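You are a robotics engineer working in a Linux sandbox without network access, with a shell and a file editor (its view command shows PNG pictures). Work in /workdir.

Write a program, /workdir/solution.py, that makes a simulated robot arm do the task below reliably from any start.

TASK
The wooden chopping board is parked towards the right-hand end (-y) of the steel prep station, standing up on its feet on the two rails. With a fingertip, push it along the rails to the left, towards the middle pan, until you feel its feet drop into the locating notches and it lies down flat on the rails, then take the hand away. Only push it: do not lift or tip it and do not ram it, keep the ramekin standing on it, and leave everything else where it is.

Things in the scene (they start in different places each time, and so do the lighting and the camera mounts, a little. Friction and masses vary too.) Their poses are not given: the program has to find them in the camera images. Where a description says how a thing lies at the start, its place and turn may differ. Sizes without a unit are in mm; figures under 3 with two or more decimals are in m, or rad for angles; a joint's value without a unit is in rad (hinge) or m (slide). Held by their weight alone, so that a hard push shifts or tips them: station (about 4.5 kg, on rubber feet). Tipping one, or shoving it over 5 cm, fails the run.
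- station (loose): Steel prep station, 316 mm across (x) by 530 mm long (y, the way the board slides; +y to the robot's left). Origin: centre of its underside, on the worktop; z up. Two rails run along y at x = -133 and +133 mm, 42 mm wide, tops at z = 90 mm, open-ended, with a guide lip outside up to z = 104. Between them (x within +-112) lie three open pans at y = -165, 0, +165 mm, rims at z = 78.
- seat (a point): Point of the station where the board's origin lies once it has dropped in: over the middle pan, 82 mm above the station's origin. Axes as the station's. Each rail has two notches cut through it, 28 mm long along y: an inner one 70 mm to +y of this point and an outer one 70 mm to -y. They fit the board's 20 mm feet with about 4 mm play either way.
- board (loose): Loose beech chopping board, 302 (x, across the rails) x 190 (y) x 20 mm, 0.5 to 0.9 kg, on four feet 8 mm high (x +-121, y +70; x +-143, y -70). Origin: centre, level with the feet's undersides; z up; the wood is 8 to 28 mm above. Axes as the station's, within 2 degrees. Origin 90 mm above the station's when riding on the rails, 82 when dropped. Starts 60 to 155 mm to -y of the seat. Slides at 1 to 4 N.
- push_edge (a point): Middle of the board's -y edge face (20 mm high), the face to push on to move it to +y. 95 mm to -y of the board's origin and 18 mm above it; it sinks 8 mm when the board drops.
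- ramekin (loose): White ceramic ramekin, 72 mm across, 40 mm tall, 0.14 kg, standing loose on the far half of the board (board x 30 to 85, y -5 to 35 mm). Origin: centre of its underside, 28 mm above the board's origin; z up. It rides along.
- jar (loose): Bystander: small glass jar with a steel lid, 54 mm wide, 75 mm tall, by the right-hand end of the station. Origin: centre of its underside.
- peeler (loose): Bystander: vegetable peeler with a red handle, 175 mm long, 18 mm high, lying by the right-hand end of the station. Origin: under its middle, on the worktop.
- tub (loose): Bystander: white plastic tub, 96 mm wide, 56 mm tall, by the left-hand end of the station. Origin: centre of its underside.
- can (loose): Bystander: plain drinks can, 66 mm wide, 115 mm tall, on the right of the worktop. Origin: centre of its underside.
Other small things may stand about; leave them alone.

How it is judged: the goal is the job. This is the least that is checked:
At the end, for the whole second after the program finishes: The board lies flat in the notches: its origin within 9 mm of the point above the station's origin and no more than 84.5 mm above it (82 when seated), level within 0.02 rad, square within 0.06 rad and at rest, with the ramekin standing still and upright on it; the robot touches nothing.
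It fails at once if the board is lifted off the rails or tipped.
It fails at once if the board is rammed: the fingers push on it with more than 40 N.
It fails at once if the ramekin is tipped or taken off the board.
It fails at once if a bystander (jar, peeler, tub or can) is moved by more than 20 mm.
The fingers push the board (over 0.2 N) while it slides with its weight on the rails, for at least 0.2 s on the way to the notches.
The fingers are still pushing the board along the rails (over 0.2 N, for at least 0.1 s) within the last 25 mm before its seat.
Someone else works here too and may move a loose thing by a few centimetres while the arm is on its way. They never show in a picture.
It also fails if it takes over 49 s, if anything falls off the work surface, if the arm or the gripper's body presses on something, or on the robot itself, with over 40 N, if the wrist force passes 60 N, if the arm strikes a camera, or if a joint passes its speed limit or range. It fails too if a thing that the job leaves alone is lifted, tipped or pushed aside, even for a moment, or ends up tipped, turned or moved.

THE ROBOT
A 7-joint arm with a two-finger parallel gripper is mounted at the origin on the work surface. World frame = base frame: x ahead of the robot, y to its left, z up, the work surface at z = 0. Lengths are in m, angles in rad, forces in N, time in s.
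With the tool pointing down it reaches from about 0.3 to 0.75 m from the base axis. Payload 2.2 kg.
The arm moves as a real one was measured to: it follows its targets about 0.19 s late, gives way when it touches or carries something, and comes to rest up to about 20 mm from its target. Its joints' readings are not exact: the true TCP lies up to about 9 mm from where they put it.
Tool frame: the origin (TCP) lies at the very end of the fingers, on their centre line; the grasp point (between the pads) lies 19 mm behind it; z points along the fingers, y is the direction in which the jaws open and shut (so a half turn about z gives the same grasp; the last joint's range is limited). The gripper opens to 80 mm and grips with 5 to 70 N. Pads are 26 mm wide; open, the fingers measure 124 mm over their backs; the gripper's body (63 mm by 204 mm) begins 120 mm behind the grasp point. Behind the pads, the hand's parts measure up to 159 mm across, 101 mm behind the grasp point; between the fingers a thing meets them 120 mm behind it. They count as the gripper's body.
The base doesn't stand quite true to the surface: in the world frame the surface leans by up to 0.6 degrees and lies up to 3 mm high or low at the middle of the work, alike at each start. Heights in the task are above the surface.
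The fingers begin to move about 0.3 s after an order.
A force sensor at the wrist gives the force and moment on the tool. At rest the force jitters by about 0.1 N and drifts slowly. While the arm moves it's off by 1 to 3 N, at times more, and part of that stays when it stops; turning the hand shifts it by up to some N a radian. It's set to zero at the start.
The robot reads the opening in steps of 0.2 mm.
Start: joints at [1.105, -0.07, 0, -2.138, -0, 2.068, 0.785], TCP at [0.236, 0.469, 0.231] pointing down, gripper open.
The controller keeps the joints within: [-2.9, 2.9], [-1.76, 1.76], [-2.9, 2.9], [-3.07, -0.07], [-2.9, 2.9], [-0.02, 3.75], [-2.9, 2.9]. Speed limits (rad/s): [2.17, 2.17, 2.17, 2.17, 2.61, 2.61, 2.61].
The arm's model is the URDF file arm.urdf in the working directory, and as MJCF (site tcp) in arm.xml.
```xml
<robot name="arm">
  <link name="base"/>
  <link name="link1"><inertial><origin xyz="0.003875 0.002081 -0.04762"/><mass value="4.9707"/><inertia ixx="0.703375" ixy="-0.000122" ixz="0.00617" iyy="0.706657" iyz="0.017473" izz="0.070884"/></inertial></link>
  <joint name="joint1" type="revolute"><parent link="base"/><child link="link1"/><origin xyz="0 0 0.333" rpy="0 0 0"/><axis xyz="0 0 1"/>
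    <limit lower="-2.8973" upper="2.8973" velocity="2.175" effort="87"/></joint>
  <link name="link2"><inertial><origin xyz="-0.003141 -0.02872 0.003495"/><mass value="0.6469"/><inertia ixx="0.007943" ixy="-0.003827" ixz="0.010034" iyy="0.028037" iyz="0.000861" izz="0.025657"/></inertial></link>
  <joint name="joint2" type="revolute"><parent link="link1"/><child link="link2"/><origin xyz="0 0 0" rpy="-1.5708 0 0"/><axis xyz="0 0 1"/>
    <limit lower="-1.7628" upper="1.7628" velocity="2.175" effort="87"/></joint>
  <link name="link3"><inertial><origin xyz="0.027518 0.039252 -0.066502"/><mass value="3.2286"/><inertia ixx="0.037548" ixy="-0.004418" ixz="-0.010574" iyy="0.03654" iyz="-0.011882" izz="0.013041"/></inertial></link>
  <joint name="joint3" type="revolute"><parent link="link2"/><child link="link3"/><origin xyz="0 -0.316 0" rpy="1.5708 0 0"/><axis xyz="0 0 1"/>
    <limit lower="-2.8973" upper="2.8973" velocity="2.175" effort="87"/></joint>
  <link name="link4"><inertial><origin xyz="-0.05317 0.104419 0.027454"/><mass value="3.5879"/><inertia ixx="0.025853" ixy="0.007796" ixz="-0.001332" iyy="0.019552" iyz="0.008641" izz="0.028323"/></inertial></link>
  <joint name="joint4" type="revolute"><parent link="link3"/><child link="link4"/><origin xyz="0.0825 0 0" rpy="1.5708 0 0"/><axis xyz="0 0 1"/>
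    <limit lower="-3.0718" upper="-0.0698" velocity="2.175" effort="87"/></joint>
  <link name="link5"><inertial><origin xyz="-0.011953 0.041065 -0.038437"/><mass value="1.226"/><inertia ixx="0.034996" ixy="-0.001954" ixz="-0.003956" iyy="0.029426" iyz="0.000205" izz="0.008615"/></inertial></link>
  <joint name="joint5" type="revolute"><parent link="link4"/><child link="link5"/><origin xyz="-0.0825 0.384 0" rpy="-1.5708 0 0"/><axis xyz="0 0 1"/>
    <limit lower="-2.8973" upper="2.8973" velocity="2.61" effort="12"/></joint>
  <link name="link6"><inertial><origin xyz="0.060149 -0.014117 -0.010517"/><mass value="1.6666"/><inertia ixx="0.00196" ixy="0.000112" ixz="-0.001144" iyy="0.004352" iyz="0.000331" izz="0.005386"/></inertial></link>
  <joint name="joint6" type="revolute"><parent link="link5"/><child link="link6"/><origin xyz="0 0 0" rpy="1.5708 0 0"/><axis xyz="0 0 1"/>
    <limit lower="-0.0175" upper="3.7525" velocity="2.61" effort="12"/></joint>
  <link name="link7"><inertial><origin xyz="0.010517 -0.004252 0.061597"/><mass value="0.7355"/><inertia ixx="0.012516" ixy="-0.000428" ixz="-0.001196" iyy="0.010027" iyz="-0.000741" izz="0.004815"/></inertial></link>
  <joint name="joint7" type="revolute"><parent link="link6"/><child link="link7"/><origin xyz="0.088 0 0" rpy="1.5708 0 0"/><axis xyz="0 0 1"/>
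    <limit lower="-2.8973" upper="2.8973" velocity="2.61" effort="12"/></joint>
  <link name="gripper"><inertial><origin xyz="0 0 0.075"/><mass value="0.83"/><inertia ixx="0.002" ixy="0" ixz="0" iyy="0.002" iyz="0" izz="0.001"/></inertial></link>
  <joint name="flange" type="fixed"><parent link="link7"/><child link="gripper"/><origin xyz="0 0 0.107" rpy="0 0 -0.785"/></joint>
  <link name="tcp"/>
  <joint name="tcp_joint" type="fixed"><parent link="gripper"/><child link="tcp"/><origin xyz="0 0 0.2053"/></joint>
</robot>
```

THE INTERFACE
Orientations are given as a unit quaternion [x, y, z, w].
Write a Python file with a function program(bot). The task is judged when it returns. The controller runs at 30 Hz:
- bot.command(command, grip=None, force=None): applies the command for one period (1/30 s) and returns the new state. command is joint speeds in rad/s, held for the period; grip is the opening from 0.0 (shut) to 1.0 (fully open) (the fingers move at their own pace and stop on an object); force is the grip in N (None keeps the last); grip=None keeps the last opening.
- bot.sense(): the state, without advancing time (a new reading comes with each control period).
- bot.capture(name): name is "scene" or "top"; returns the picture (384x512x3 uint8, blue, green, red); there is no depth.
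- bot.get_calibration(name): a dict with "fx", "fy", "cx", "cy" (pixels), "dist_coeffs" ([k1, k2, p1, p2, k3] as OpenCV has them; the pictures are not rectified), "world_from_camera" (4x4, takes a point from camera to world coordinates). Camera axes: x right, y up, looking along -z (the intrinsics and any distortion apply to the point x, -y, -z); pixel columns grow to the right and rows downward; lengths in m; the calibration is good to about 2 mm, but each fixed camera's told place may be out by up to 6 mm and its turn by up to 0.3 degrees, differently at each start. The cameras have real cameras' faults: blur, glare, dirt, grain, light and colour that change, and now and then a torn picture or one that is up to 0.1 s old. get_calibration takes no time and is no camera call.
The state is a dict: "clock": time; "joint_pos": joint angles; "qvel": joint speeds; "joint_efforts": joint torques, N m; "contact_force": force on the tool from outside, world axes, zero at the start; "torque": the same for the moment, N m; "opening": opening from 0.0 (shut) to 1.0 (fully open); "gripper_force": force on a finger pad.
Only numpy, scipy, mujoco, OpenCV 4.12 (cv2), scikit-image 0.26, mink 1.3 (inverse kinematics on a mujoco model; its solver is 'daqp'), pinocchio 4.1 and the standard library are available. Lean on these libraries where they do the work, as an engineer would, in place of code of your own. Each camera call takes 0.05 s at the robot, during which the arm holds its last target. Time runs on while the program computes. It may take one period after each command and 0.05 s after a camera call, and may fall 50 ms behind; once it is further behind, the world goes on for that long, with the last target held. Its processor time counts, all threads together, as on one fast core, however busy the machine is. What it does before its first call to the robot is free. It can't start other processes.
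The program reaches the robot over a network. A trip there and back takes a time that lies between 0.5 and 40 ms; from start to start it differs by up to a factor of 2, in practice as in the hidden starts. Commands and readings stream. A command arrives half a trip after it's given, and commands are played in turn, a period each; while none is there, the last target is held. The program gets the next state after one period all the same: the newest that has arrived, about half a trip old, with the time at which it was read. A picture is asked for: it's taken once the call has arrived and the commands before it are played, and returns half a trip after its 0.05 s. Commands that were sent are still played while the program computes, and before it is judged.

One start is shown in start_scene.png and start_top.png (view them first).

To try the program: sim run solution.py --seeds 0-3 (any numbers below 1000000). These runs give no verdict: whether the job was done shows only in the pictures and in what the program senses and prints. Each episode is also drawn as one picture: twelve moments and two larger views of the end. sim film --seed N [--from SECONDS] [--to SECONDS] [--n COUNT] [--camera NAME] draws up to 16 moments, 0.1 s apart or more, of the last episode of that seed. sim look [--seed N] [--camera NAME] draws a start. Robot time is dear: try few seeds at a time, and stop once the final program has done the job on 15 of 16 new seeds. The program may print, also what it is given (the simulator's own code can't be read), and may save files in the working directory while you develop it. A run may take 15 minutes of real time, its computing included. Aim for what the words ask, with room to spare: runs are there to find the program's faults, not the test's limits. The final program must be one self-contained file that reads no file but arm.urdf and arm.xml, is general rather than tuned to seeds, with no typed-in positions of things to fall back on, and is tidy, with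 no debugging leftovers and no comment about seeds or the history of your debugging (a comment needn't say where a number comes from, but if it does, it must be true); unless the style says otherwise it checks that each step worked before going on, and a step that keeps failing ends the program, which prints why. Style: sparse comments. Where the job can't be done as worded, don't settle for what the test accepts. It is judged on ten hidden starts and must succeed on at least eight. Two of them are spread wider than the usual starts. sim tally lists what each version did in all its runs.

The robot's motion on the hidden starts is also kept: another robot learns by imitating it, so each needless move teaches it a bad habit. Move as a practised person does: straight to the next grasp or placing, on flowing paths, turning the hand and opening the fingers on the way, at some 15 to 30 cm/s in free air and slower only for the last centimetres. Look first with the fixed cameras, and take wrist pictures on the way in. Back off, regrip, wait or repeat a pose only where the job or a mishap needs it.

View /workdir/start_scene.png

View /workdir/start_top.png

```bash
cd /workdir; ls -la; cat arm.xml; sim --help; sim run --help; sim look --help; nproc
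```

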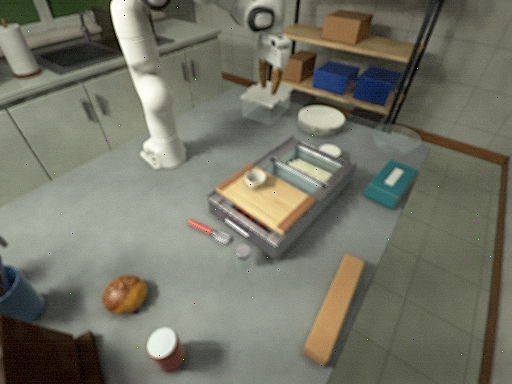

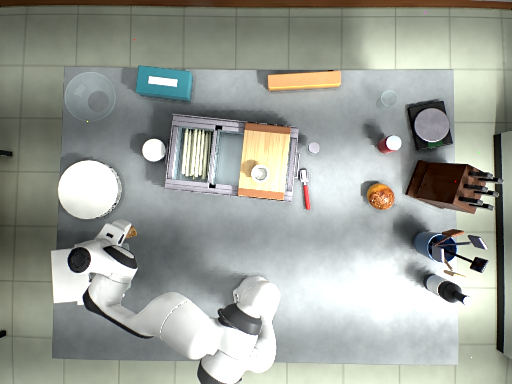

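```text
total 576
drwxr-xr-x  3 agent agent   4096 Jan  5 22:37 .
drwxr-xr-x 23 root  root    4096 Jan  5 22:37 ..
-rw-r--r--  1 agent agent   3568 Jan  1  1970 arm.urdf
-rw-r--r--  1 agent agent   2537 Jan  1  1970 arm.xml
drwxr-xr-x  2 agent agent   4096 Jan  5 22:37 pics
-rw-r--r--  1 agent agent 331830 Jan  1  1970 start_scene.png
-rw-r--r--  1 agent agent 231065 Jan  1  1970 start_top.png
<mujoco model="arm">
  <compiler angle="radian" eulerseq="XYZ"/>
  <worldbody>
    <body name="link1" pos="0 0 0.333" euler="0 0 0">
      <joint name="joint1" axis="0 0 1" range="-2.8973 2.8973" armature="0.17"/>
      <inertial pos="0.003875 0.002081 -0.04762" mass="4.9707" fullinertia="0.703375 0.706657 0.070884 -0.000122 0.00617 0.017473"/>
      <body name="link2" pos="0 0 0" euler="-1.5708 0 0">
        <joint name="joint2" axis="0 0 1" range="-1.7628 1.7628" armature="0.142"/>
        <inertial pos="-0.003141 -0.02872 0.003495" mass="0.6469" fullinertia="0.007943 0.028037 0.025657 -0.003827 0.010034 0.000861"/>
        <body name="link3" pos="0 -0.316 0" euler="1.5708 0 0">
          <joint name="joint3" axis="0 0 1" range="-2.8973 2.8973" armature="0.112"/>
          <inertial pos="0.027518 0.039252 -0.066502" mass="3.2286" fullinertia="0.037548 0.03654 0.013041 -0.004418 -0.010574 -0.011882"/>
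          <body name="link4" pos="0.0825 0 0" euler="1.5708 0 0">
            <joint name="joint4" axis="0 0 1" range="-3.0718 -0.0698" armature="0.115"/>
            <inertial pos="-0.05317 0.104419 0.027454" mass="3.5879" fullinertia="0.025853 0.019552 0.028323 0.007796 -0.001332 0.008641"/>
            <body name="link5" pos="-0.0825 0.384 0" euler="-1.5708 0 0">
              <joint name="joint5" axis="0 0 1" range="-2.8973 2.8973" armature="0.0456"/>
              <inertial pos="-0.011953 0.041065 -0.038437" mass="1.226" fullinertia="0.034996 0.029426 0.008615 -0.001954 -0.003956 0.000205"/>
              <body name="link6" pos="0 0 0" euler="1.5708 0 0">
                <joint name="joint6" axis="0 0 1" range="-0.0175 3.7525" armature="0.0421"/>
                <inertial pos="0.060149 -0.014117 -0.010517" mass="1.6666" fullinertia="0.00196 0.004352 0.005386 0.000112 -0.001144 0.000331"/>
                <body name="link7" pos="0.088 0 0" euler="1.5708 0 0">
                  <joint name="joint7" axis="0 0 1" range="-2.8973 2.8973" armature="0.0293"/>
                  <inertial pos="0.010517 -0.004252 0.061597" mass="0.7355" fullinertia="0.012516 0.010027 0.004815 -0.000428 -0.001196 -0.000741"/>
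                  <body name="gripper" pos="0 0 0.107" euler="0 0 -0.785">
                    <inertial pos="0 0 0.075" mass="0.83" diaginertia="0.002 0.002 0.001"/>
                    <site name="tcp" pos="0 0 0.2053"/>
                  </body>
                </body>
              </body>
            </body>
          </body>
        </body>
      </body>
    </body>
  </worldbody>
</mujoco>usage: sim [-h] {run,look,film,tally} ...

positional arguments:
  {run,look,film,tally}

options:
  -h, --help            show this help message and exit
usage: sim run [-h] [--seeds SEEDS] [--film] program

positional arguments:
  program

options:
  -h, --help     show this help message and exit
  --seeds SEEDS
  --film
usage: sim look [-h] [--seed SEED] [--camera CAMERA]

options:
  -h, --help       show this help message and exit
  --seed SEED
  --camera CAMERA
4
```

```bash
cd /workdir; mkdir -p data; cat > grab.py <<'E'
import numpy as np, pickle, os, time
def program(bot):
    d={'cal':{n:bot.get_calibration(n) for n in('top','scene')},'top':[],'scene':[]}
    for i in range(3):
        for n in('top','scene'): d[n].append(bot.capture(n))
    d['s']=bot.sense()
    k='%d'%time.time_ns()
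    pickle.dump(d,open('data/g%s.pkl'%k,'wb'))
    print(k,d['cal'],d['s'])
E
sim run grab.py --seeds 0-1; ls data pics
```

```text
seed 0: ran (1.61 s)
  peaks (forces smoothed over 0.04 s; joint_speed as a share of its limit): {'wrist_N': 0.02, 'joint_speed': 0.0}
  printed:
    1799188655792198529 {'top': {'fx': 383.36, 'fy': 383.36, 'cx': 257.02, 'cy': 168.45999999999998, 'dist_coeffs': array([ 0.16, -0.22,  0.  ,  0.  ,  0.  ]), 'world_from_camera': array([[ 0.01111387,  0.99791794, -0.06353165,  0.41496118],
           [-0.99993535,  0.0109387 , -0.00310441, -0.03392212],
           [-0.002403  ,  0.06356204,  0.997975  ,  1.68102199],
           [ 0.        ,  0.        ,  0.        ,  1.        ]])}, 'scene': {'fx': 270.992, 'fy': 270.25600000000003, 'cx': 253.12399999999997, 'cy': 185.908, 'dist_coeffs': array([ 0.057, -0.05 ,  0.   ,  0.   ,  0.   ]), 'world_from_camera': array([[ 0.83079361, -0.38883036,  0.39823728,  0.90457844],
           [ 0.55657384,  0.57686048, -0.59787753, -0.62796213],
           [ 0.00274559,  0.71836129,  0.69566481,  0.77958959],
           [ 0.        ,  0.        ,  0.        ,  1.        ]])}} {'clock': 0.3083, 'joint_pos': array([ 1.10499860e+00, -6.73833633e-02, -5.26539610e-05, -2.13740659e+00,
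           -1.60545786e-06,  2.06799358e+00,  7.85002639e-01]), 'qvel': array([-0.0024993 ,  0.00157747,  0.00058299,  0.00200449,  0.00075958,
            0.00101526, -0.00039925]), 'joint_efforts': array([-9.53501577e-02, -2.82263939e+01, -1.59896162e-01,  2.27745616e+01,
            5.80321331e-01,  2.41392367e+00,  7.20613372e-03]), 'contact_force': array([ 0.04910618, -0.05464864, -0.04137406]), 'torque': array([-0.00059513, -0.0060643 , -0.00574141]), 'gripper_force': 0.0, 'opening': 1.0009937888198757}
seed 1: ran (1.61 s)
  peaks (forces smoothed over 0.04 s; joint_speed as a share of its limit): {'wrist_N': 0.02, 'joint_speed': 0.0}
  printed:
    1799188655854107385 {'top': {'fx': 383.36, 'fy': 383.36, 'cx': 257.02, 'cy': 168.45999999999998, 'dist_coeffs': array([ 0.16, -0.22,  0.  ,  0.  ,  0.  ]), 'world_from_camera': array([[ 0.01435793,  0.99771093, -0.06608141,  0.41427379],
           [-0.99978466,  0.01531521,  0.01400262, -0.01320924],
           [ 0.01498261,  0.06586613,  0.99771598,  1.66295364],
           [ 0.        ,  0.        ,  0.        ,  1.        ]])}, 'scene': {'fx': 270.992, 'fy': 270.25600000000003, 'cx': 253.12399999999997, 'cy': 185.908, 'dist_coeffs': array([ 0.057, -0.05 ,  0.   ,  0.   ,  0.   ]), 'world_from_camera': array([[ 0.85562984, -0.36531883,  0.36666023,  0.88873053],
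           [ 0.51739736,  0.62292596, -0.58673948, -0.60721504],
           [-0.01405519,  0.69174084,  0.72200904,  0.7801111 ],
           [ 0.        ,  0.        ,  0.        ,  1.        ]])}} {'clock': 0.3083, 'joint_pos': array([ 1.10500043e+00, -6.73797095e-02, -5.46428625e-05, -2.13740224e+00,
           -3.19630138e-07,  2.06799153e+00,  7.85001946e-01]), 'qvel': array([-0.00157646, -0.00045593, -0.00176735, -0.00075638,  0.00181228,
            0.00223136, -0.00307063]), 'joint_efforts': array([-7.55397560e-02, -2.82647701e+01, -1.99663473e-01,  2.28232627e+01,
            5.30091031e-01,  2.50162716e+00,  1.25447676e-02]), 'contact_force': array([ 0.0205381 ,  0.12601876, -0.0478593 ]), 'torque': array([ 0.00524872, -0.00467839,  0.01017627]), 'gripper_force': 0.0, 'opening': 1.0009937888198757}
2 run
data:
g1799188655792198529.pkl
g1799188655854107385.pkl

pics:
```

```bash
cd /workdir; sed -i 's/print(k,.*/print(k)/' grab.py; sim run grab.py --seeds 2-15 | grep -E "^seed|^    [0-9]" | paste - - > map.txt; cat map.txt
mv data/g1799188655792198529.pkl data/s0.pkl; mv data/g1799188655854107385.pkl data/s1.pkl
awk '{sub(":","",$2); print "mv data/g"$NF".pkl data/s"$2".pkl"}' map.txt | sh; ls data
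cat > mont.py <<'E'
import pickle,cv2,numpy as np
D=[pickle.load(open(f'data/s{i}.pkl','rb')) for i in range(16)]
for n,(x,y,w,h) in {'top':(120,60,240,180),'scene':(160,110,240,180)}.items():
    t=[cv2.resize(d[n][0][y:y+h,x:x+w],None,fx=2,fy=2,interpolation=cv2.INTER_CUBIC) for d in D]
    cv2.imwrite(f'pics/m_{n}.png',np.vstack([np.hstack(t[i*4:i*4+4]) for i in range(4)]))
E
python3 mont.py
```

View /workdir/pics/m_top.png

View /workdir/pics/m_scene.png

```text
seed 2: ran (1.61 s)	    1799189361584160751
seed 3: ran (1.61 s)	    1799189361595089710
seed 4: ran (1.61 s)	    1799189361582838881
seed 5: ran (1.61 s)	    1799189361691148124
seed 6: ran (1.6 s)	    1799189365590401062
seed 7: ran (1.61 s)	    1799189365811410309
seed 8: ran (1.61 s)	    1799189365715078284
seed 9: ran (1.6 s)	    1799189365680179786
seed 10: ran (1.61 s)	    1799189369614948882
seed 11: ran (1.61 s)	    1799189369587232244
seed 12: ran (1.61 s)	    1799189369612618532
seed 13: ran (1.61 s)	    1799189369914261744
seed 14: ran (1.61 s)	    1799189372694155738
seed 15: ran (1.6 s)	    1799189372843749330
s0.pkl
s1.pkl
s10.pkl
s11.pkl
s12.pkl
s13.pkl
s14.pkl
s15.pkl
s2.pkl
s3.pkl
s4.pkl
s5.pkl
s6.pkl
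s7.pkl
s8.pkl
s9.pkl
```

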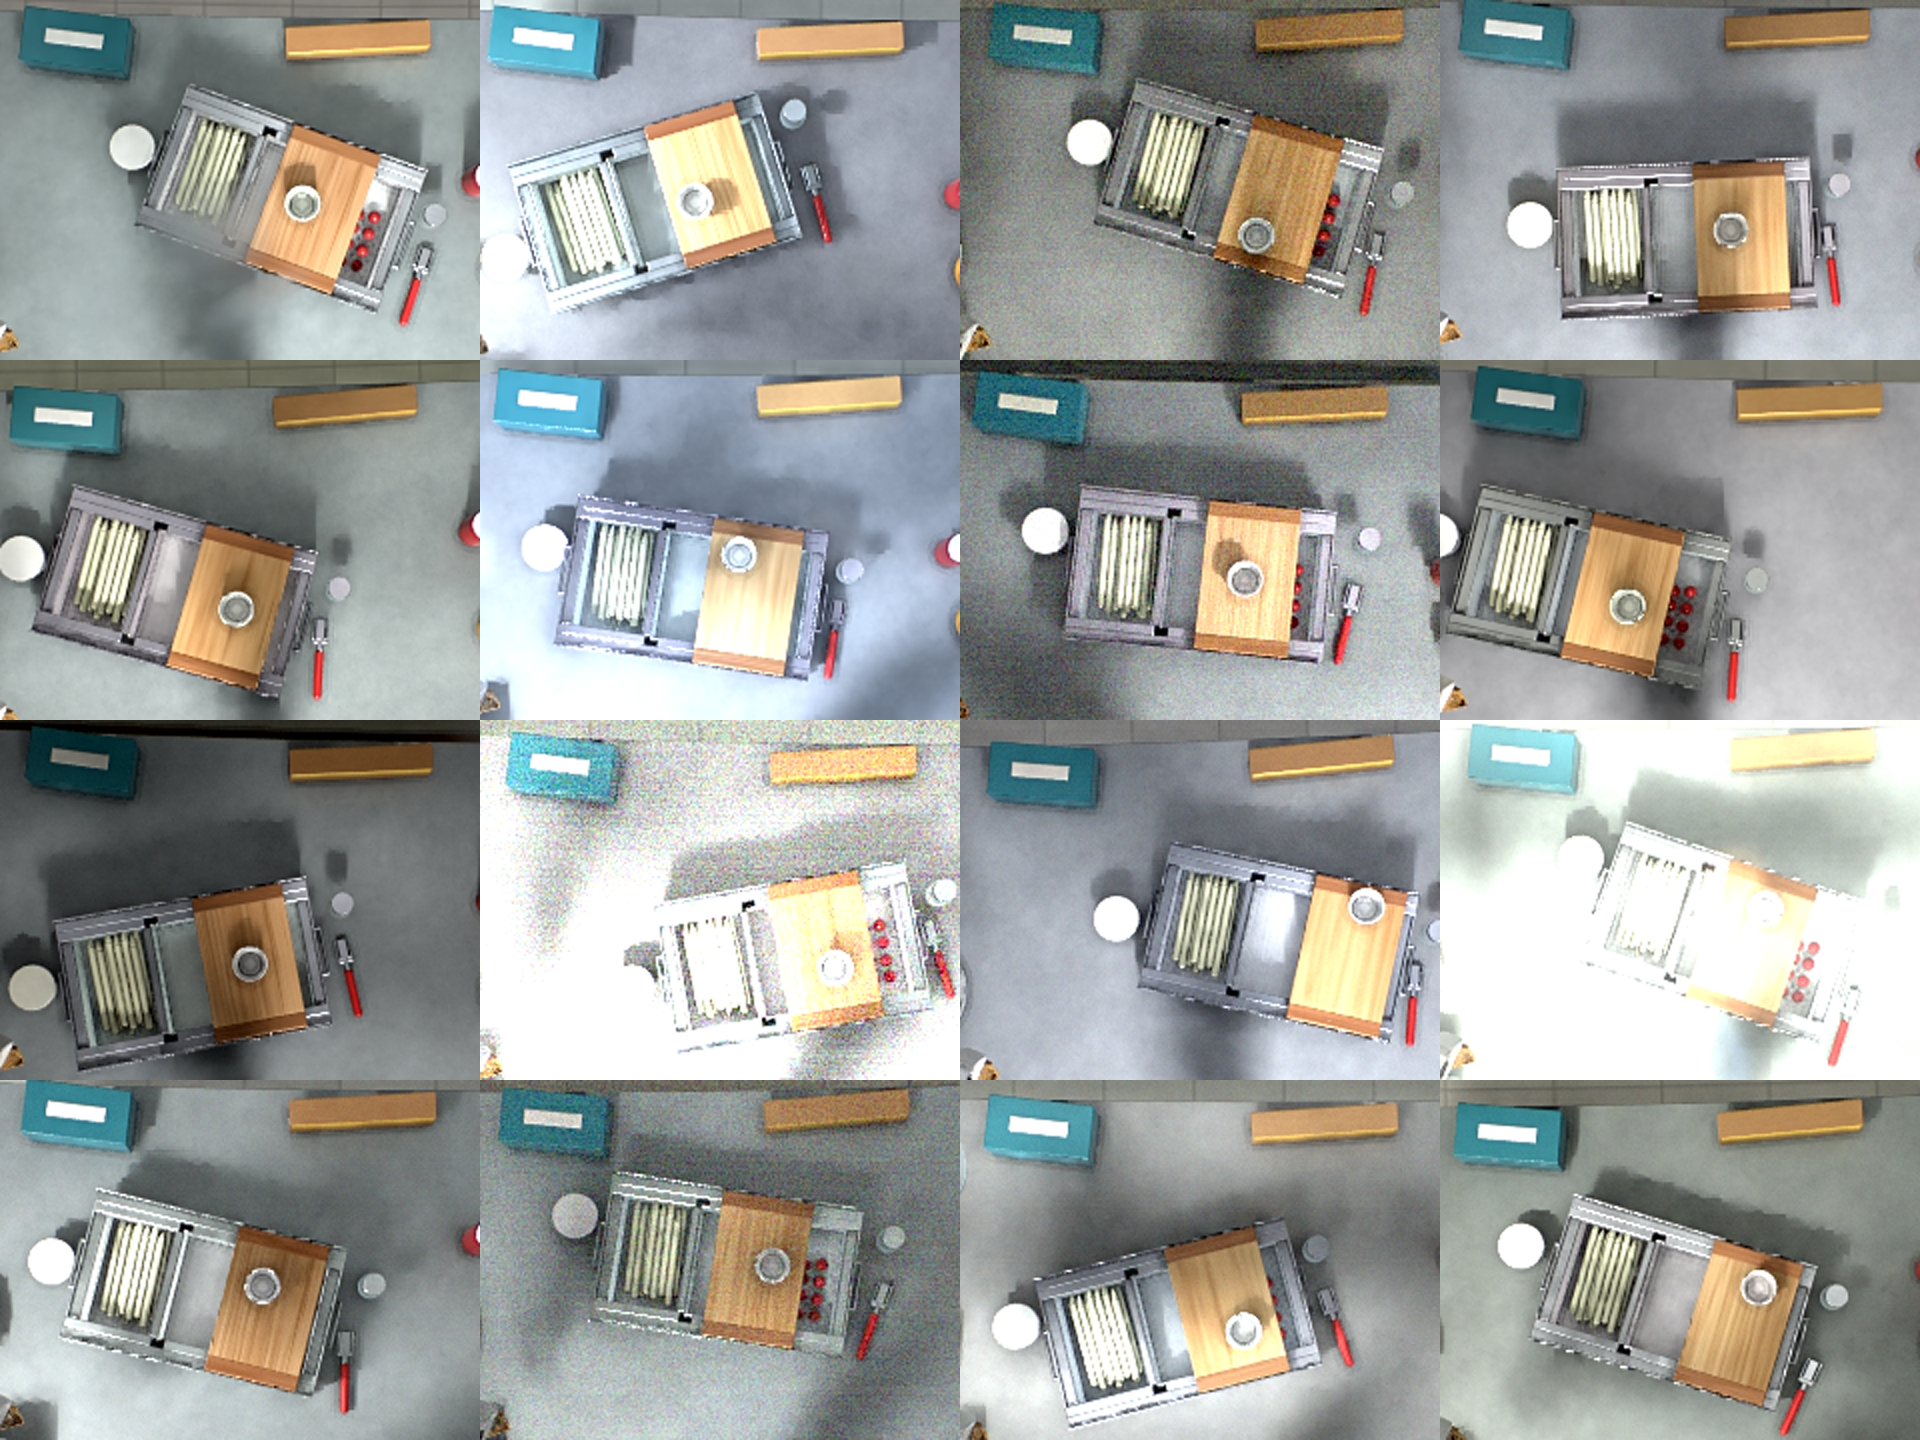

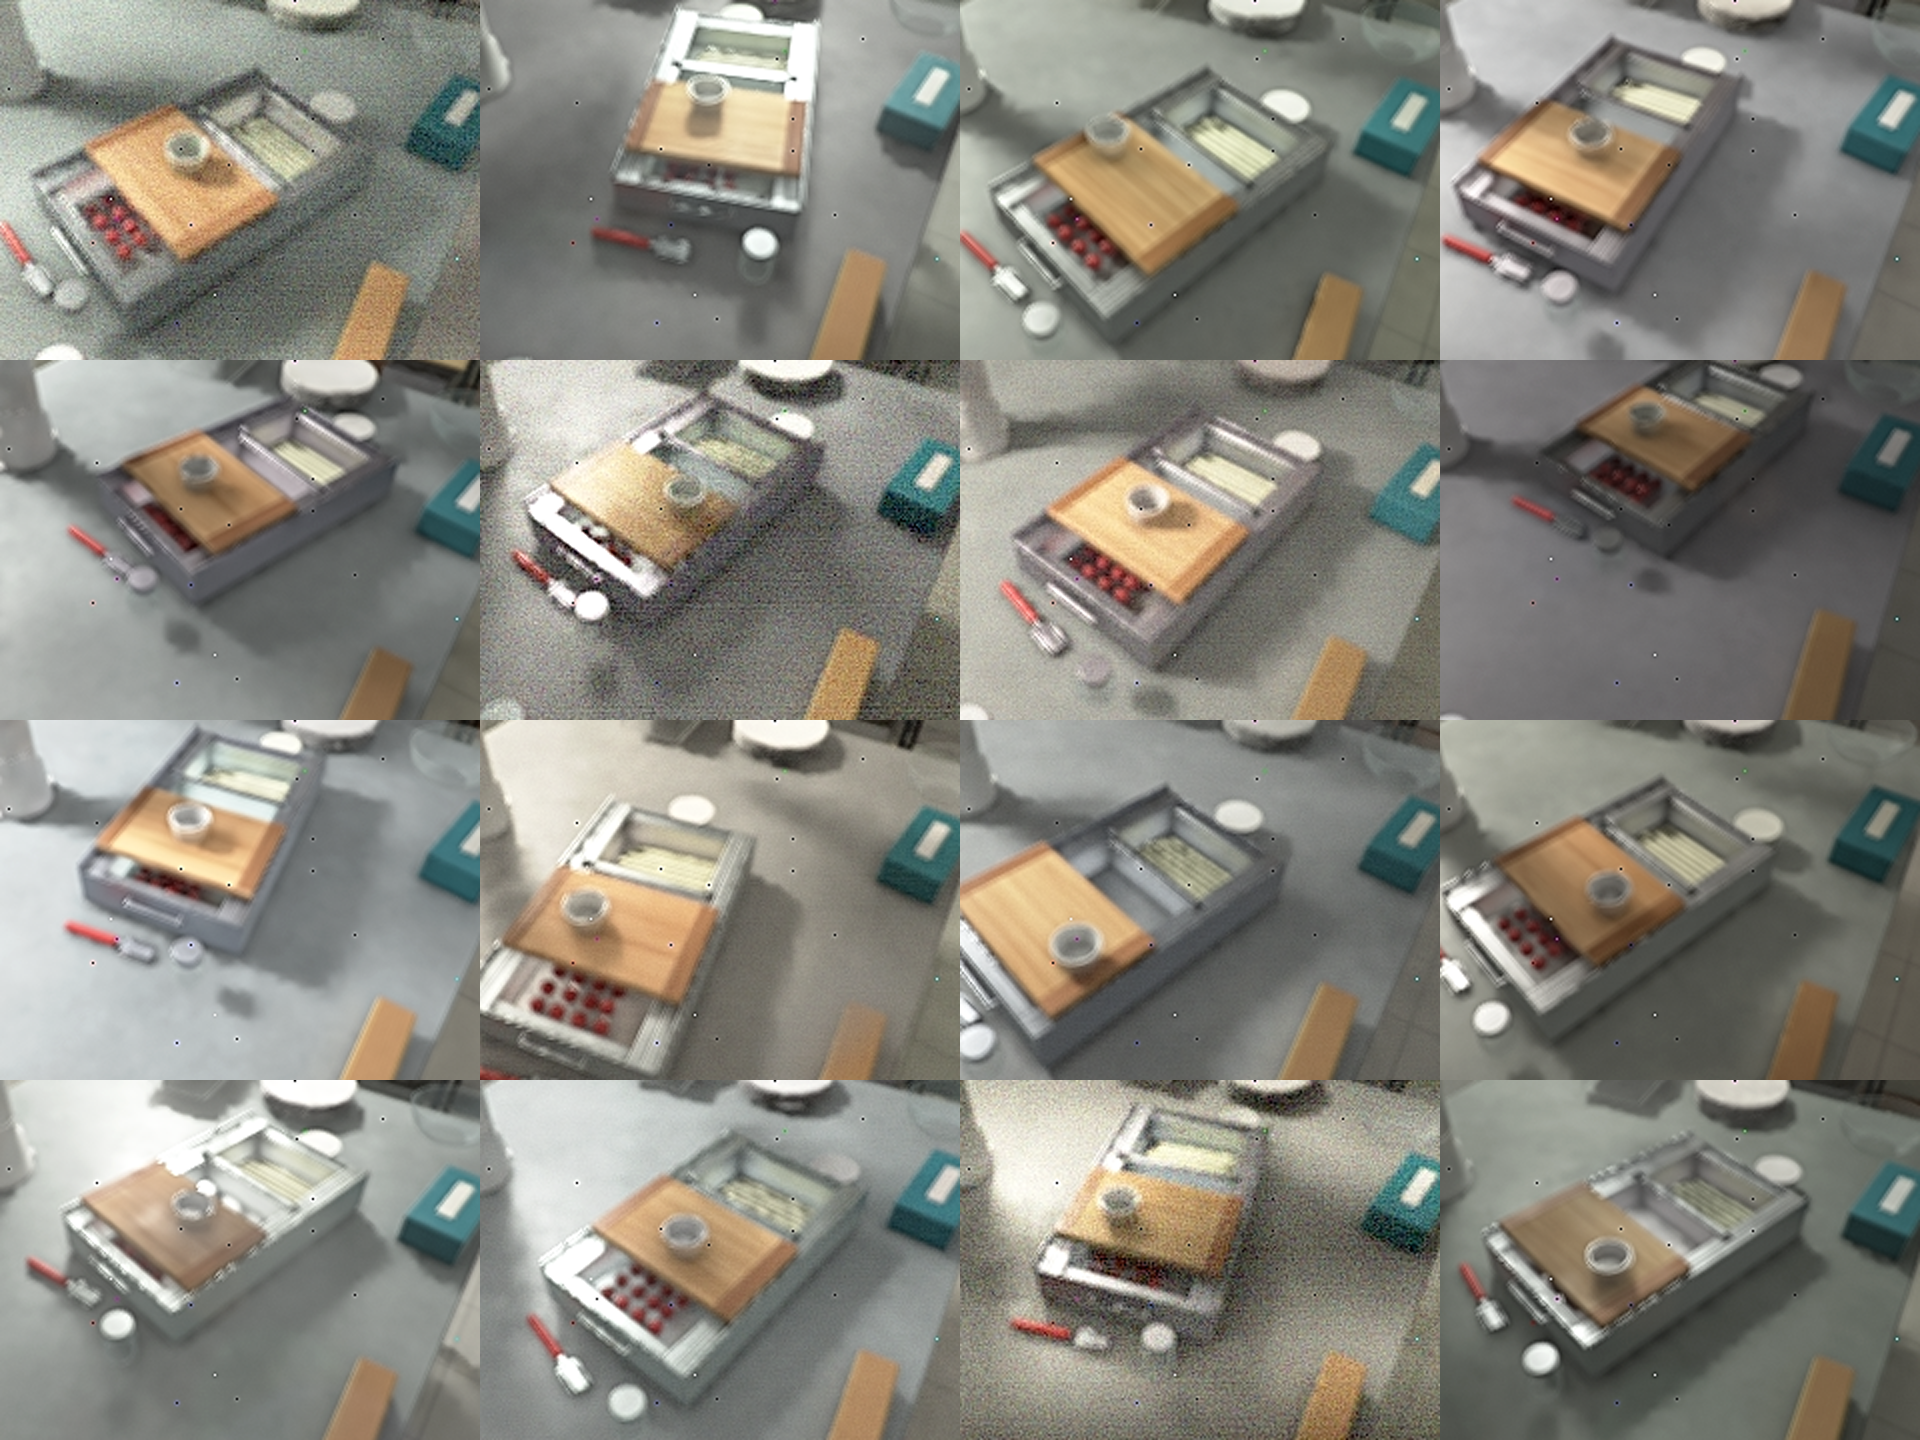

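```bash
cd /workdir; cat > vis.py <<'E'
import cv2
import numpy as np
from scipy.ndimage import gaussian_filter1d
from scipy.optimize import least_squares

BOARD_HALF = np.array([0.151, 0.095])
BOARD_TOP = 0.118
BOARD_THICK = 0.020
RAIL_TOP = 0.090
LIP_TOP = 0.104
CELL = 0.006
SEARCH_X = np.arange(0.10, 1.00, CELL)
SEARCH_Y = np.arange(-0.60, 0.50, CELL)
SEARCH_YAWS = np.radians(np.arange(-48, 49, 4))


def rot(yaw):
    c, s = np.cos(yaw), np.sin(yaw)
    return np.array([[c, -s], [s, c]])


def place(pose, xy, z):
    """World points at height z for points xy given in the planar frame pose = (x, y, yaw)."""
    xy = np.asarray(xy) @ rot(pose[2]).T + pose[:2]
    return np.concatenate([xy, np.broadcast_to(z, xy.shape[:-1])[..., None]], -1)


def grid(xs, ys):
    return np.stack(np.meshgrid(xs, ys, indexing="ij"), -1)


def board_template(yaw):
    span = np.arange(-34, 35) * CELL
    outside = (np.abs(grid(span, span) @ rot(yaw)) - BOARD_HALF).max(-1)
    inner, ring = outside < 0, (outside > 0.004) & (outside < 0.028)
    return (inner / inner.sum() - ring / ring.sum()).astype(np.float32)


TEMPLATES = [board_template(yaw) for yaw in SEARCH_YAWS]


class View:
    def __init__(self, image, cal, spheres):
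        self.cal = cal
        self.frame = np.asarray(cal["world_from_camera"])
        b, g, r = cv2.split(cv2.GaussianBlur(image.astype(np.float32), (0, 0), 0.7))
        self.grey = (b + g + r) / 3
        centre = np.s_[90:290:4, 130:380:4]
        b, r = (c * np.median((g[centre] + 1) / (c[centre] + 1)) for c in (b, r))
        self.wood = np.clip(np.minimum(r - b, 3 * (g - b)) / (r + 30), 0, None)
        self.clear = np.ones_like(self.grey)
        for point, radius in spheres:
            depth = (self.frame[:3, 3] - point) @ self.frame[:3, 2]
            if depth > 0.1:
                u, v = self.project(point)
                cv2.circle(self.clear, (int(u), int(v)), int(cal["fx"] * radius / depth) + 1, 0, -1)

    def project(self, points):
        p = (points - self.frame[:3, 3]) @ self.frame[:3, :3]
        x, y = p[..., 0] / -p[..., 2], p[..., 1] / p[..., 2]
        k1, k2, p1, p2, k3 = self.cal["dist_coeffs"]
        r2 = np.minimum(x * x + y * y, 1.0)
        gain = 1 + r2 * (k1 + r2 * (k2 + r2 * k3))
        u = x * gain + 2 * p1 * x * y + p2 * (r2 + 2 * x * x)
        v = y * gain + 2 * p2 * x * y + p1 * (r2 + 2 * y * y)
        return np.stack([self.cal["fx"] * u + self.cal["cx"], self.cal["fy"] * v + self.cal["cy"]], -1)

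    def sample(self, layer, points):
        uv = self.project(points).astype(np.float32)
        return (cv2.remap(layer, uv, None, cv2.INTER_LINEAR),
                cv2.remap(self.clear, uv, None, cv2.INTER_LINEAR) > 0.99)


def search_board(views):
    points = place(np.zeros(3), grid(SEARCH_X, SEARCH_Y), BOARD_TOP)
    total = count = 0
    for view in views:
        wood, seen = view.sample(view.wood, points)
        level = max(np.percentile(wood[seen], 96), 0.08)
        total = total + np.clip(1.6 * wood / level - 0.3, 0, 1) * seen
        count = count + seen
    evidence = ((total + 0.04) / (count + 0.1)).astype(np.float32)
    scores = np.array([cv2.matchTemplate(evidence, t, cv2.TM_CCORR) for t in TEMPLATES])
    k, i, j = np.unravel_index(scores.argmax(), scores.shape)
    half = len(TEMPLATES[0]) // 2
    return np.array([SEARCH_X[i + half], SEARCH_Y[j + half], SEARCH_YAWS[k]]), scores.max()


def outline(half, step):
    points, normals = [], []
    for axis in (0, 1):
        along = np.arange(0.012 - half[1 - axis], half[1 - axis] - 0.011, step)
        for sign in (-1, 1):
            normal = sign * np.eye(2)[axis]
            points += [normal * half + s * np.eye(2)[1 - axis] for s in along]
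            normals += [normal] * len(along)
    return np.array(points), np.array(normals)


EDGE, EDGE_NORMAL = outline(BOARD_HALF, 0.007)


def fit_board(view, pose, top=BOARD_TOP):
    for reach in (0.030, 0.014):
        normal = EDGE_NORMAL @ rot(pose[2]).T
        facing = ((view.frame[:2, 3] - place(pose, EDGE, 0)[:, :2]) * normal).sum(1) > 0
        lowest = np.where(EDGE_NORMAL[:, 0] != 0, LIP_TOP, top - BOARD_THICK)
        offsets = np.arange(-reach, reach, 0.001)
        points = place(pose, EDGE[:, None] + offsets[:, None] * EDGE_NORMAL[:, None],
                       np.where(facing, lowest, top)[:, None])
        wood, seen = view.sample(view.wood, points)
        fall = -gaussian_filter1d(wood, 3, axis=1, order=1, mode="nearest")
        peak, strength = fall.argmax(1), fall.max(1)
        use = seen.all(1)
        if use.sum() < 20:
            return None
        use &= strength > 0.25 * np.percentile(strength[use], 75)
        found = points[np.arange(len(peak)), peak, :2][use]

        def residual(p):
            return (((found - p[:2]) @ rot(p[2]) - EDGE[use]) * EDGE_NORMAL[use]).sum(1)

        fit = least_squares(residual, pose, loss="cauchy", f_scale=reach / 7, x_scale=[1, 1, 8], max_nfev=12)
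        pose = fit.x
    good = np.abs(EDGE_NORMAL[use][np.abs(fit.fun) < 0.004]).sum(0)
    return pose, good, use.sum()
E
cat > t1.py <<'E'
import pickle,time
from vis import *
np.set_printoptions(precision=1,suppress=True,linewidth=200)
T=[];df=[]
for i in range(16):
    d=pickle.load(open(f'data/s{i}.pkl','rb'))
    t=time.process_time()
    V=[View(d[n][0],d['cal'][n],[]) for n in('top','scene')]
    t1=time.process_time()
    p,s=search_board(V);t2=time.process_time()
    F=[fit_board(v,p) for v in V];t3=time.process_time()
    k=np.array([1e3,1e3,57.3]);df.append((F[1][0]-F[0][0])*k)
    print(i,p*k,'%.2f'%s,F[0][0]*k,df[-1],F[0][1:],F[1][1:],np.array([t1-t,t2-t1,t3-t2])*1e3)
    P=place(F[0][0],grid(np.arange(.19,-.19,-.0015),np.arange(.48,-.24,-.0015)),.09)
    T.append(cv2.remap(d['top'][0],V[0].project(P).astype('f'),None,cv2.INTER_CUBIC))
print(np.mean(df,0),np.std(df,0))
cv2.imwrite('pics/r.png',np.vstack([np.hstack(T[i*4:i*4+4]) for i in range(4)]))
E
OMP_NUM_THREADS=1 python3 t1.py
```

View /workdir/pics/r.png

```text
0 [ 538. -108.  -20.] 0.82 [ 534.7 -105.5  -19.4] [ 1.3  0.2 -0.6] (array([45., 78.]), np.int64(128)) (array([37., 59.]), np.int64(128)) [11.2 13.9 13.9]
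1 [592.  42.  16.] 0.70 [583.5  55.4  18. ] [ 5.4 -7.6  0.3] (array([48., 69.]), np.int64(128)) (array([35., 49.]), np.int64(117)) [ 7.8 11.5 14.4]
2 [544. -96. -16.] 0.82 [545.7 -91.7 -16.3] [-3.5 -0.8 -1.3] (array([39., 71.]), np.int64(128)) (array([30., 58.]), np.int64(118)) [ 5.9 11.  11.6]
3 [460. -96.   4.] 0.80 [458.1 -91.9   3.2] [ 5.7  1.5 -1. ] (array([48., 74.]), np.int64(128)) (array([40., 56.]), np.int64(123)) [ 5.7 11.6 12.3]
4 [478.  48. -16.] 0.79 [473.3  53.3 -17.2] [ 1.8  1.6 -1. ] (array([48., 80.]), np.int64(128)) (array([37., 53.]), np.int64(128)) [ 6.7 11.4 12. ]
5 [472. -30.  -8.] 0.65 [469.9 -25.9  -8.9] [ 1.4 -1.9 -0.8] (array([47., 80.]), np.int64(128)) (array([22., 52.]), np.int64(98)) [ 4.6 11.8 11.9]
6 [526. -66.  -4.] 0.78 [528.6 -64.8  -4.7] [-0.8  0.9  0.8] (array([47., 68.]), np.int64(128)) (array([48., 37.]), np.int64(128)) [ 6.9 12.2 13.1]
7 [484. 168. -12.] 0.78 [480.4 172.9 -10.9] [ 3.8  1.5 -0.8] (array([48., 79.]), np.int64(128)) (array([44., 45.]), np.int64(128)) [ 3.6 10.  11.1]
8 [466.  18.  12.] 0.71 [462.5  24.6  11.6] [11.7 -7.7 -1.4] (array([48., 80.]), np.int64(128)) (array([38., 60.]), np.int64(128)) [ 4.6 11.8 13.5]
9 [ 508. -162.   12.] 0.69 [ 509.  -160.9   10.8] [-8.   3.5 -0.3] (array([43., 45.]), np.int64(97)) (array([47., 55.]), np.int64(128)) [ 7.9 11.5 11.4]
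10 [ 478. -228.  -16.] 0.80 [ 470.9 -227.   -14.1] [10.  -0.9 -0.3] (array([47., 80.]), np.int64(128)) (array([45., 79.]), np.int64(128)) [ 4.4 11.6 10.7]
11 [484. -96. -20.] 0.55 [478.4 -87.8 -18.5] [ 9.4 -7.5 -1.3] (array([37., 42.]), np.int64(97)) (array([36., 74.]), np.int64(128)) [ 5.6 10.8 11.2]
12 [484.  -6. -12.] 0.69 [482.2   0.9 -13.1] [ 16.4 -14.9  -2. ] (array([48., 80.]), np.int64(128)) (array([23., 47.]), np.int64(124)) [ 4.1 10.8 10.1]
13 [568. -30. -12.] 0.76 [569.7 -21.   -9.6] [ -5.4 -10.   -0.9] (array([48., 76.]), np.int64(128)) (array([44., 65.]), np.int64(128)) [ 4.9 11.4 11.3]
14 [508.   6.  16.] 0.73 [506.6   8.2  14.8] [-0.4  1.2 -1.7] (array([48., 80.]), np.int64(128)) (array([37., 51.]), np.int64(128)) [ 4.2 12.8 14. ]
15 [478. -84. -20.] 0.80 [475.2 -76.7 -18.3] [ 3.3 -4.4 -0.8] (array([46., 80.]), np.int64(128)) (array([29., 58.]), np.int64(128)) [ 4.9 10.3 12.7]
[ 3.3 -2.8 -0.8] [6.2 5.1 0.7]
```

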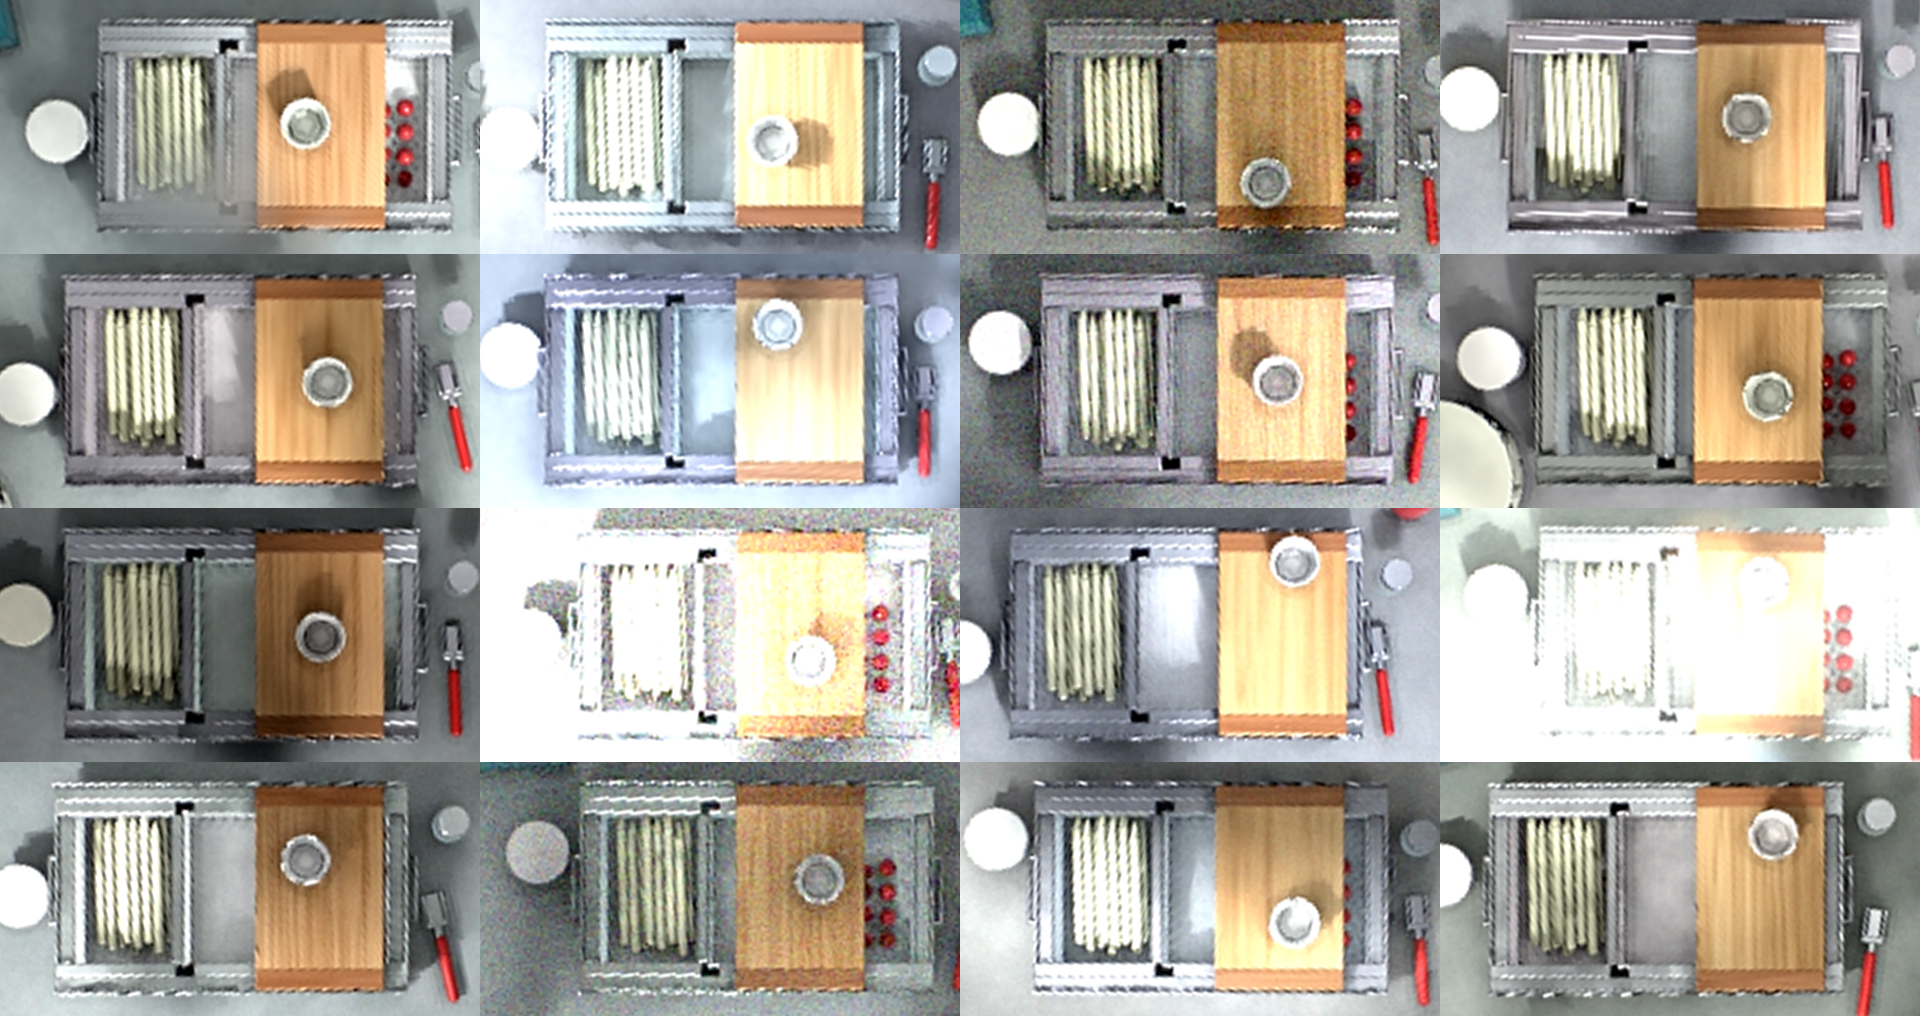

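```bash
cd /workdir; cat >> vis.py <<'E'


NOTCH = np.array([0.121, 0.070])


def find_seat(view, board):
    step = 0.002
    xs, ys = np.arange(-0.170, 0.171, step), np.arange(0.070, 0.320, step)
    grey, seen = view.sample(view.grey, place(board, grid(xs, ys), RAIL_TOP))
    patch = cv2.blur(grey, (11, 7))
    around = np.min([np.roll(patch, 12, 1), np.roll(patch, -12, 1),
                     np.where(xs[:, None] > 0, np.roll(patch, -9, 0), np.roll(patch, 9, 0))], 0)
    dark = np.sqrt(np.clip((around - patch) / (around + 10), 0, None) * seen).astype(np.float32)
    x, y, yaw = np.meshgrid(np.arange(-0.010, 0.011, step), np.arange(0.035, 0.215, 0.001),
                            np.radians(np.arange(-4, 4.1, 0.5)), indexing="ij")
    score = 0
    for side in (-1, 1):
        nx = x + side * NOTCH[0] * np.cos(yaw) - NOTCH[1] * np.sin(yaw)
        ny = y + side * NOTCH[0] * np.sin(yaw) + NOTCH[1] * np.cos(yaw)
        score = score + map_coordinates(dark, [(nx - xs[0]) / step, (ny - ys[0]) / step], order=1) / 2
    k = np.unravel_index(score.argmax(), score.shape)
    return np.array([x[k], y[k], yaw[k]]), score[k], score[np.abs(y-y[k])>.02].max()
E
sed -i 's/import gaussian_filter1d/import gaussian_filter1d, map_coordinates/' vis.py
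cat > t2.py <<'E'
import pickle,time
from vis import *
np.set_printoptions(precision=1,suppress=True,linewidth=200)
k=np.array([1e3,1e3,57.3])
for i in range(16):
    d=pickle.load(open(f'data/s{i}.pkl','rb'));o=''
    for j in range(3):
        V=[View(d[n][j],d['cal'][n],[]) for n in('top','scene')]
        p,s=search_board(V)
        for v in V[:1+(j==2)]:
            b=fit_board(v,p)[0];t=time.process_time();r=find_seat(v,b);t=time.process_time()-t
            o+=' | %s %.2f %.2f'%(r[0]*k,r[1],r[2])
    print(i,o,'%.0f'%(t*1e3))
E
python3 t2.py
cat > exp_tail.py <<'E'
import mujoco,pickle,time
DT=1/30
M=mujoco.MjModel.from_xml_path('arm.xml');D=mujoco.MjData(M)
from scipy.spatial.transform import Rotation
def fk(q):
    D.qpos[:]=q;mujoco.mj_kinematics(M,D);mujoco.mj_comPos(M,D)
    return D.site_xpos[0].copy(),D.site_xmat[0].reshape(3,3).copy()
def ik(q,p,yaw):
    R=Rotation.from_euler('xz',[np.pi,yaw]).as_matrix();q=q.copy();J=np.zeros((6,7))
    for _ in range(3):
        a,b=fk(q);mujoco.mj_jacSite(M,D,J[:3],J[3:],0)
        e=np.r_[p-a,Rotation.from_matrix(R@b.T).as_rotvec()];J[:,2]=0
        q+=np.linalg.lstsq(J,e,rcond=None)[0]
    return q
def program(bot):
    cal={n:bot.get_calibration(n) for n in('top','scene')};L=[];I=[]
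    def snap():
        I.append((bot.sense(),{n:bot.capture(n) for n in cal}));return [View(I[-1][1][n],cal[n],[]) for n in cal]
    V=snap();p,_=search_board(V);b=fit_board(V[0],p)[0];s=find_seat(V[0],b)[0]
    q=bot.sense()['joint_pos'].copy();p0,R=fk(q);ref=np.r_[p0,np.arctan2(R[1,0],R[0,0])]
    def tick(r,ph):
        nonlocal q
        n=ik(q,r[:3],r[3]);st=bot.command((n-q)/DT,grip=0.);q=n
        L.append((st,r.copy(),fk(st['joint_pos'])[0],q.copy(),ph));return st
    def go(g,T,ph):
        nonlocal ref
        a=ref.copy();N=int(T/DT)
        for i in range(1,N+1):
            u=i/N;ref=a+(g-a)*(3*u*u-2*u**3);tick(ref,ph)
    yaw=b[2]+s[2]+np.pi/2;d=np.array([np.cos(yaw),np.sin(yaw),0,0])
    go(np.r_[place(b,[0,-.14],.2),yaw],3.6,0);snap()
    go(ref-[0,0,.05,0],.6,1);snap()
    go(ref-[0,0,.05,0],.8,1);go(ref,.4,2)
    for i in range(30):
        ref[2]+=.08*(.096-L[-1][2][2]);tick(ref,2)
    snap()
    f0=L[-1][0]['contact_force']
    for i in range(int((s[1]+.07)/.04/DT)):
        ref=ref+d*.04*DT;ref[2]+=.06*(.096-L[-1][2][2]);st=tick(ref,3)
        if np.linalg.norm(st['contact_force']-f0)>11:break
    go(ref-d*.04,.8,4);go(ref+[0,0,.1,0],1,5);go(ref,.3,5);snap()
    k='%d'%time.time_ns();print(k,b,s)
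    pickle.dump(dict(L=L,I=I,cal=cal,b=b,s=s,d=d),open('data/e%s.pkl'%k,'wb'))
E
cat vis.py exp_tail.py > exp.py; sim run exp.py --seeds 2-4; ls pics; python3 -c "import matplotlib; print('mpl')"
```

```text
0  | [ 0.  67.   0.5] 0.52 0.25 | [ 0.  67.   0.5] 0.52 0.25 | [ 0.  67.   0.5] 0.52 0.25 | [ 2.  73.  -0.5] 0.17 0.08 6
1  | [  0. 116.   0.] 0.78 0.18 | [  0. 116.   0.] 0.78 0.18 | [  0. 116.   0.] 0.78 0.19 | [  4.  111.   -0.5] 0.53 0.24 6
2  | [-2.  89.  -0.5] 0.66 0.27 | [-2.  89.   0.5] 0.66 0.29 | [-2.  89.   0.5] 0.65 0.28 | [-6.  97.  -2.5] 0.20 0.17 6
3  | [ -2.  115.    0.5] 0.69 0.24 | [ -2.  115.    0.5] 0.69 0.24 | [ -2. 116.   0.] 0.68 0.27 | [10. 65. -4.] 0.25 0.18 6
4  | [  0.  119.    0.5] 0.75 0.26 | [  0.  119.    0.5] 0.76 0.26 | [  0.  119.    0.5] 0.76 0.26 | [10. 35. -4.] 0.10 0.08 6
5  | [ -2.  119.   -0.5] 0.72 0.19 | [ -2.  119.   -0.5] 0.72 0.19 | [ -2.  119.   -0.5] 0.72 0.19 | [  2.  117.    2.5] 0.41 0.25 6
6  | [ 0. 94.  0.] 0.86 0.37 | [ 0. 94.  0.] 0.86 0.33 | [-2. 94.  0.] 0.85 0.35 | [-2. 94. -1.] 0.22 0.16 6
7  | [ 0. 72.  0.] 0.76 0.27 | [ 0. 72.  0.] 0.76 0.27 | [ 0. 72.  0.] 0.76 0.27 | [ 6. 92.  1.] 0.07 0.07 6
8  | [ -2.  119.    0.5] 0.77 0.28 | [ -2.  119.    0.5] 0.77 0.29 | [ -2.  119.    0.5] 0.76 0.29 | [-10.  98.   4.] 0.09 0.06 6
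9  | [-2. 70.  0.] 0.73 0.22 | [-2. 70.  0.] 0.73 0.21 | [-2.  71.   0.5] 0.72 0.18 | [-4. 66.  1.] 0.47 0.21 6
10  | [  0.  143.    0.5] 0.78 0.24 | [  0.  143.    0.5] 0.78 0.24 | [  0.  143.    0.5] 0.78 0.24 | [  2. 142.   1.] 0.16 0.08 6
11  | [ 0.  69.  -0.5] 0.55 0.19 | [ 0. 68. -1.] 0.56 0.22 | [ 0. 68.  0.] 0.54 0.16 | [ 0. 62.  3.] 0.34 0.24 7
12  | [  0.  133.    0.5] 0.77 0.21 | [  0.  133.    0.5] 0.76 0.21 | [  0.  133.    0.5] 0.77 0.21 | [ -2.  131.    0.5] 0.45 0.23 6
13  | [-2.  67.   0.5] 0.66 0.24 | [-2.  67.   0.5] 0.66 0.24 | [ 0.  67.   0.5] 0.67 0.25 | [-2. 66.  1.] 0.30 0.14 7
14  | [  0.  105.   -0.5] 0.79 0.20 | [  0. 104.   0.] 0.80 0.24 | [  0. 104.   0.] 0.79 0.22 | [ -4.  105.    0.5] 0.50 0.29 6
15  | [ -2.  143.    0.5] 0.76 0.24 | [ -2.  143.    0.5] 0.76 0.24 | [ -2.  143.    0.5] 0.76 0.24 | [ -8. 142.   1.] 0.52 0.24 6
seed 2: ran (13.87 s)
  peaks (forces smoothed over 0.04 s; joint_speed as a share of its limit): {'wrist_N': 12.08, 'joint_speed': 0.36}
  printed:
    1799213807938678344 [ 0.5456761  -0.09171736 -0.28529693] [-0.002       0.089      -0.00872665]
seed 3: ran (14.77 s)
  peaks (forces smoothed over 0.04 s; joint_speed as a share of its limit): {'wrist_N': 12.52, 'joint_speed': 0.4}
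  printed:
    1799213808916593356 [ 0.45811214 -0.09187898  0.05612538] [-0.002       0.115       0.00872665]
seed 4: ran (14.84 s)
  peaks (forces smoothed over 0.04 s; joint_speed as a share of its limit): {'wrist_N': 12.43, 'joint_speed': 0.29}
  printed:
    1799213809245789966 [ 0.47327565  0.05331311 -0.29968896] [0.         0.119      0.00872665]
seed 2 drawn, picture: /workdir/pics/film_19_2.png
seed 3 drawn, picture: /workdir/pics/film_19_3.png
seed 4 drawn, picture: /workdir/pics/film_19_4.png
3 run
film_19_2.png
film_19_3.png
film_19_4.png
m_scene.png
m_top.png
r.png
Traceback (most recent call last):
  File "<string>", line 1, in <module>
    import matplotlib; print('mpl')
    ^^^^^^^^^^^^^^^^^
ModuleNotFoundError: No module named 'matplotlib'
```

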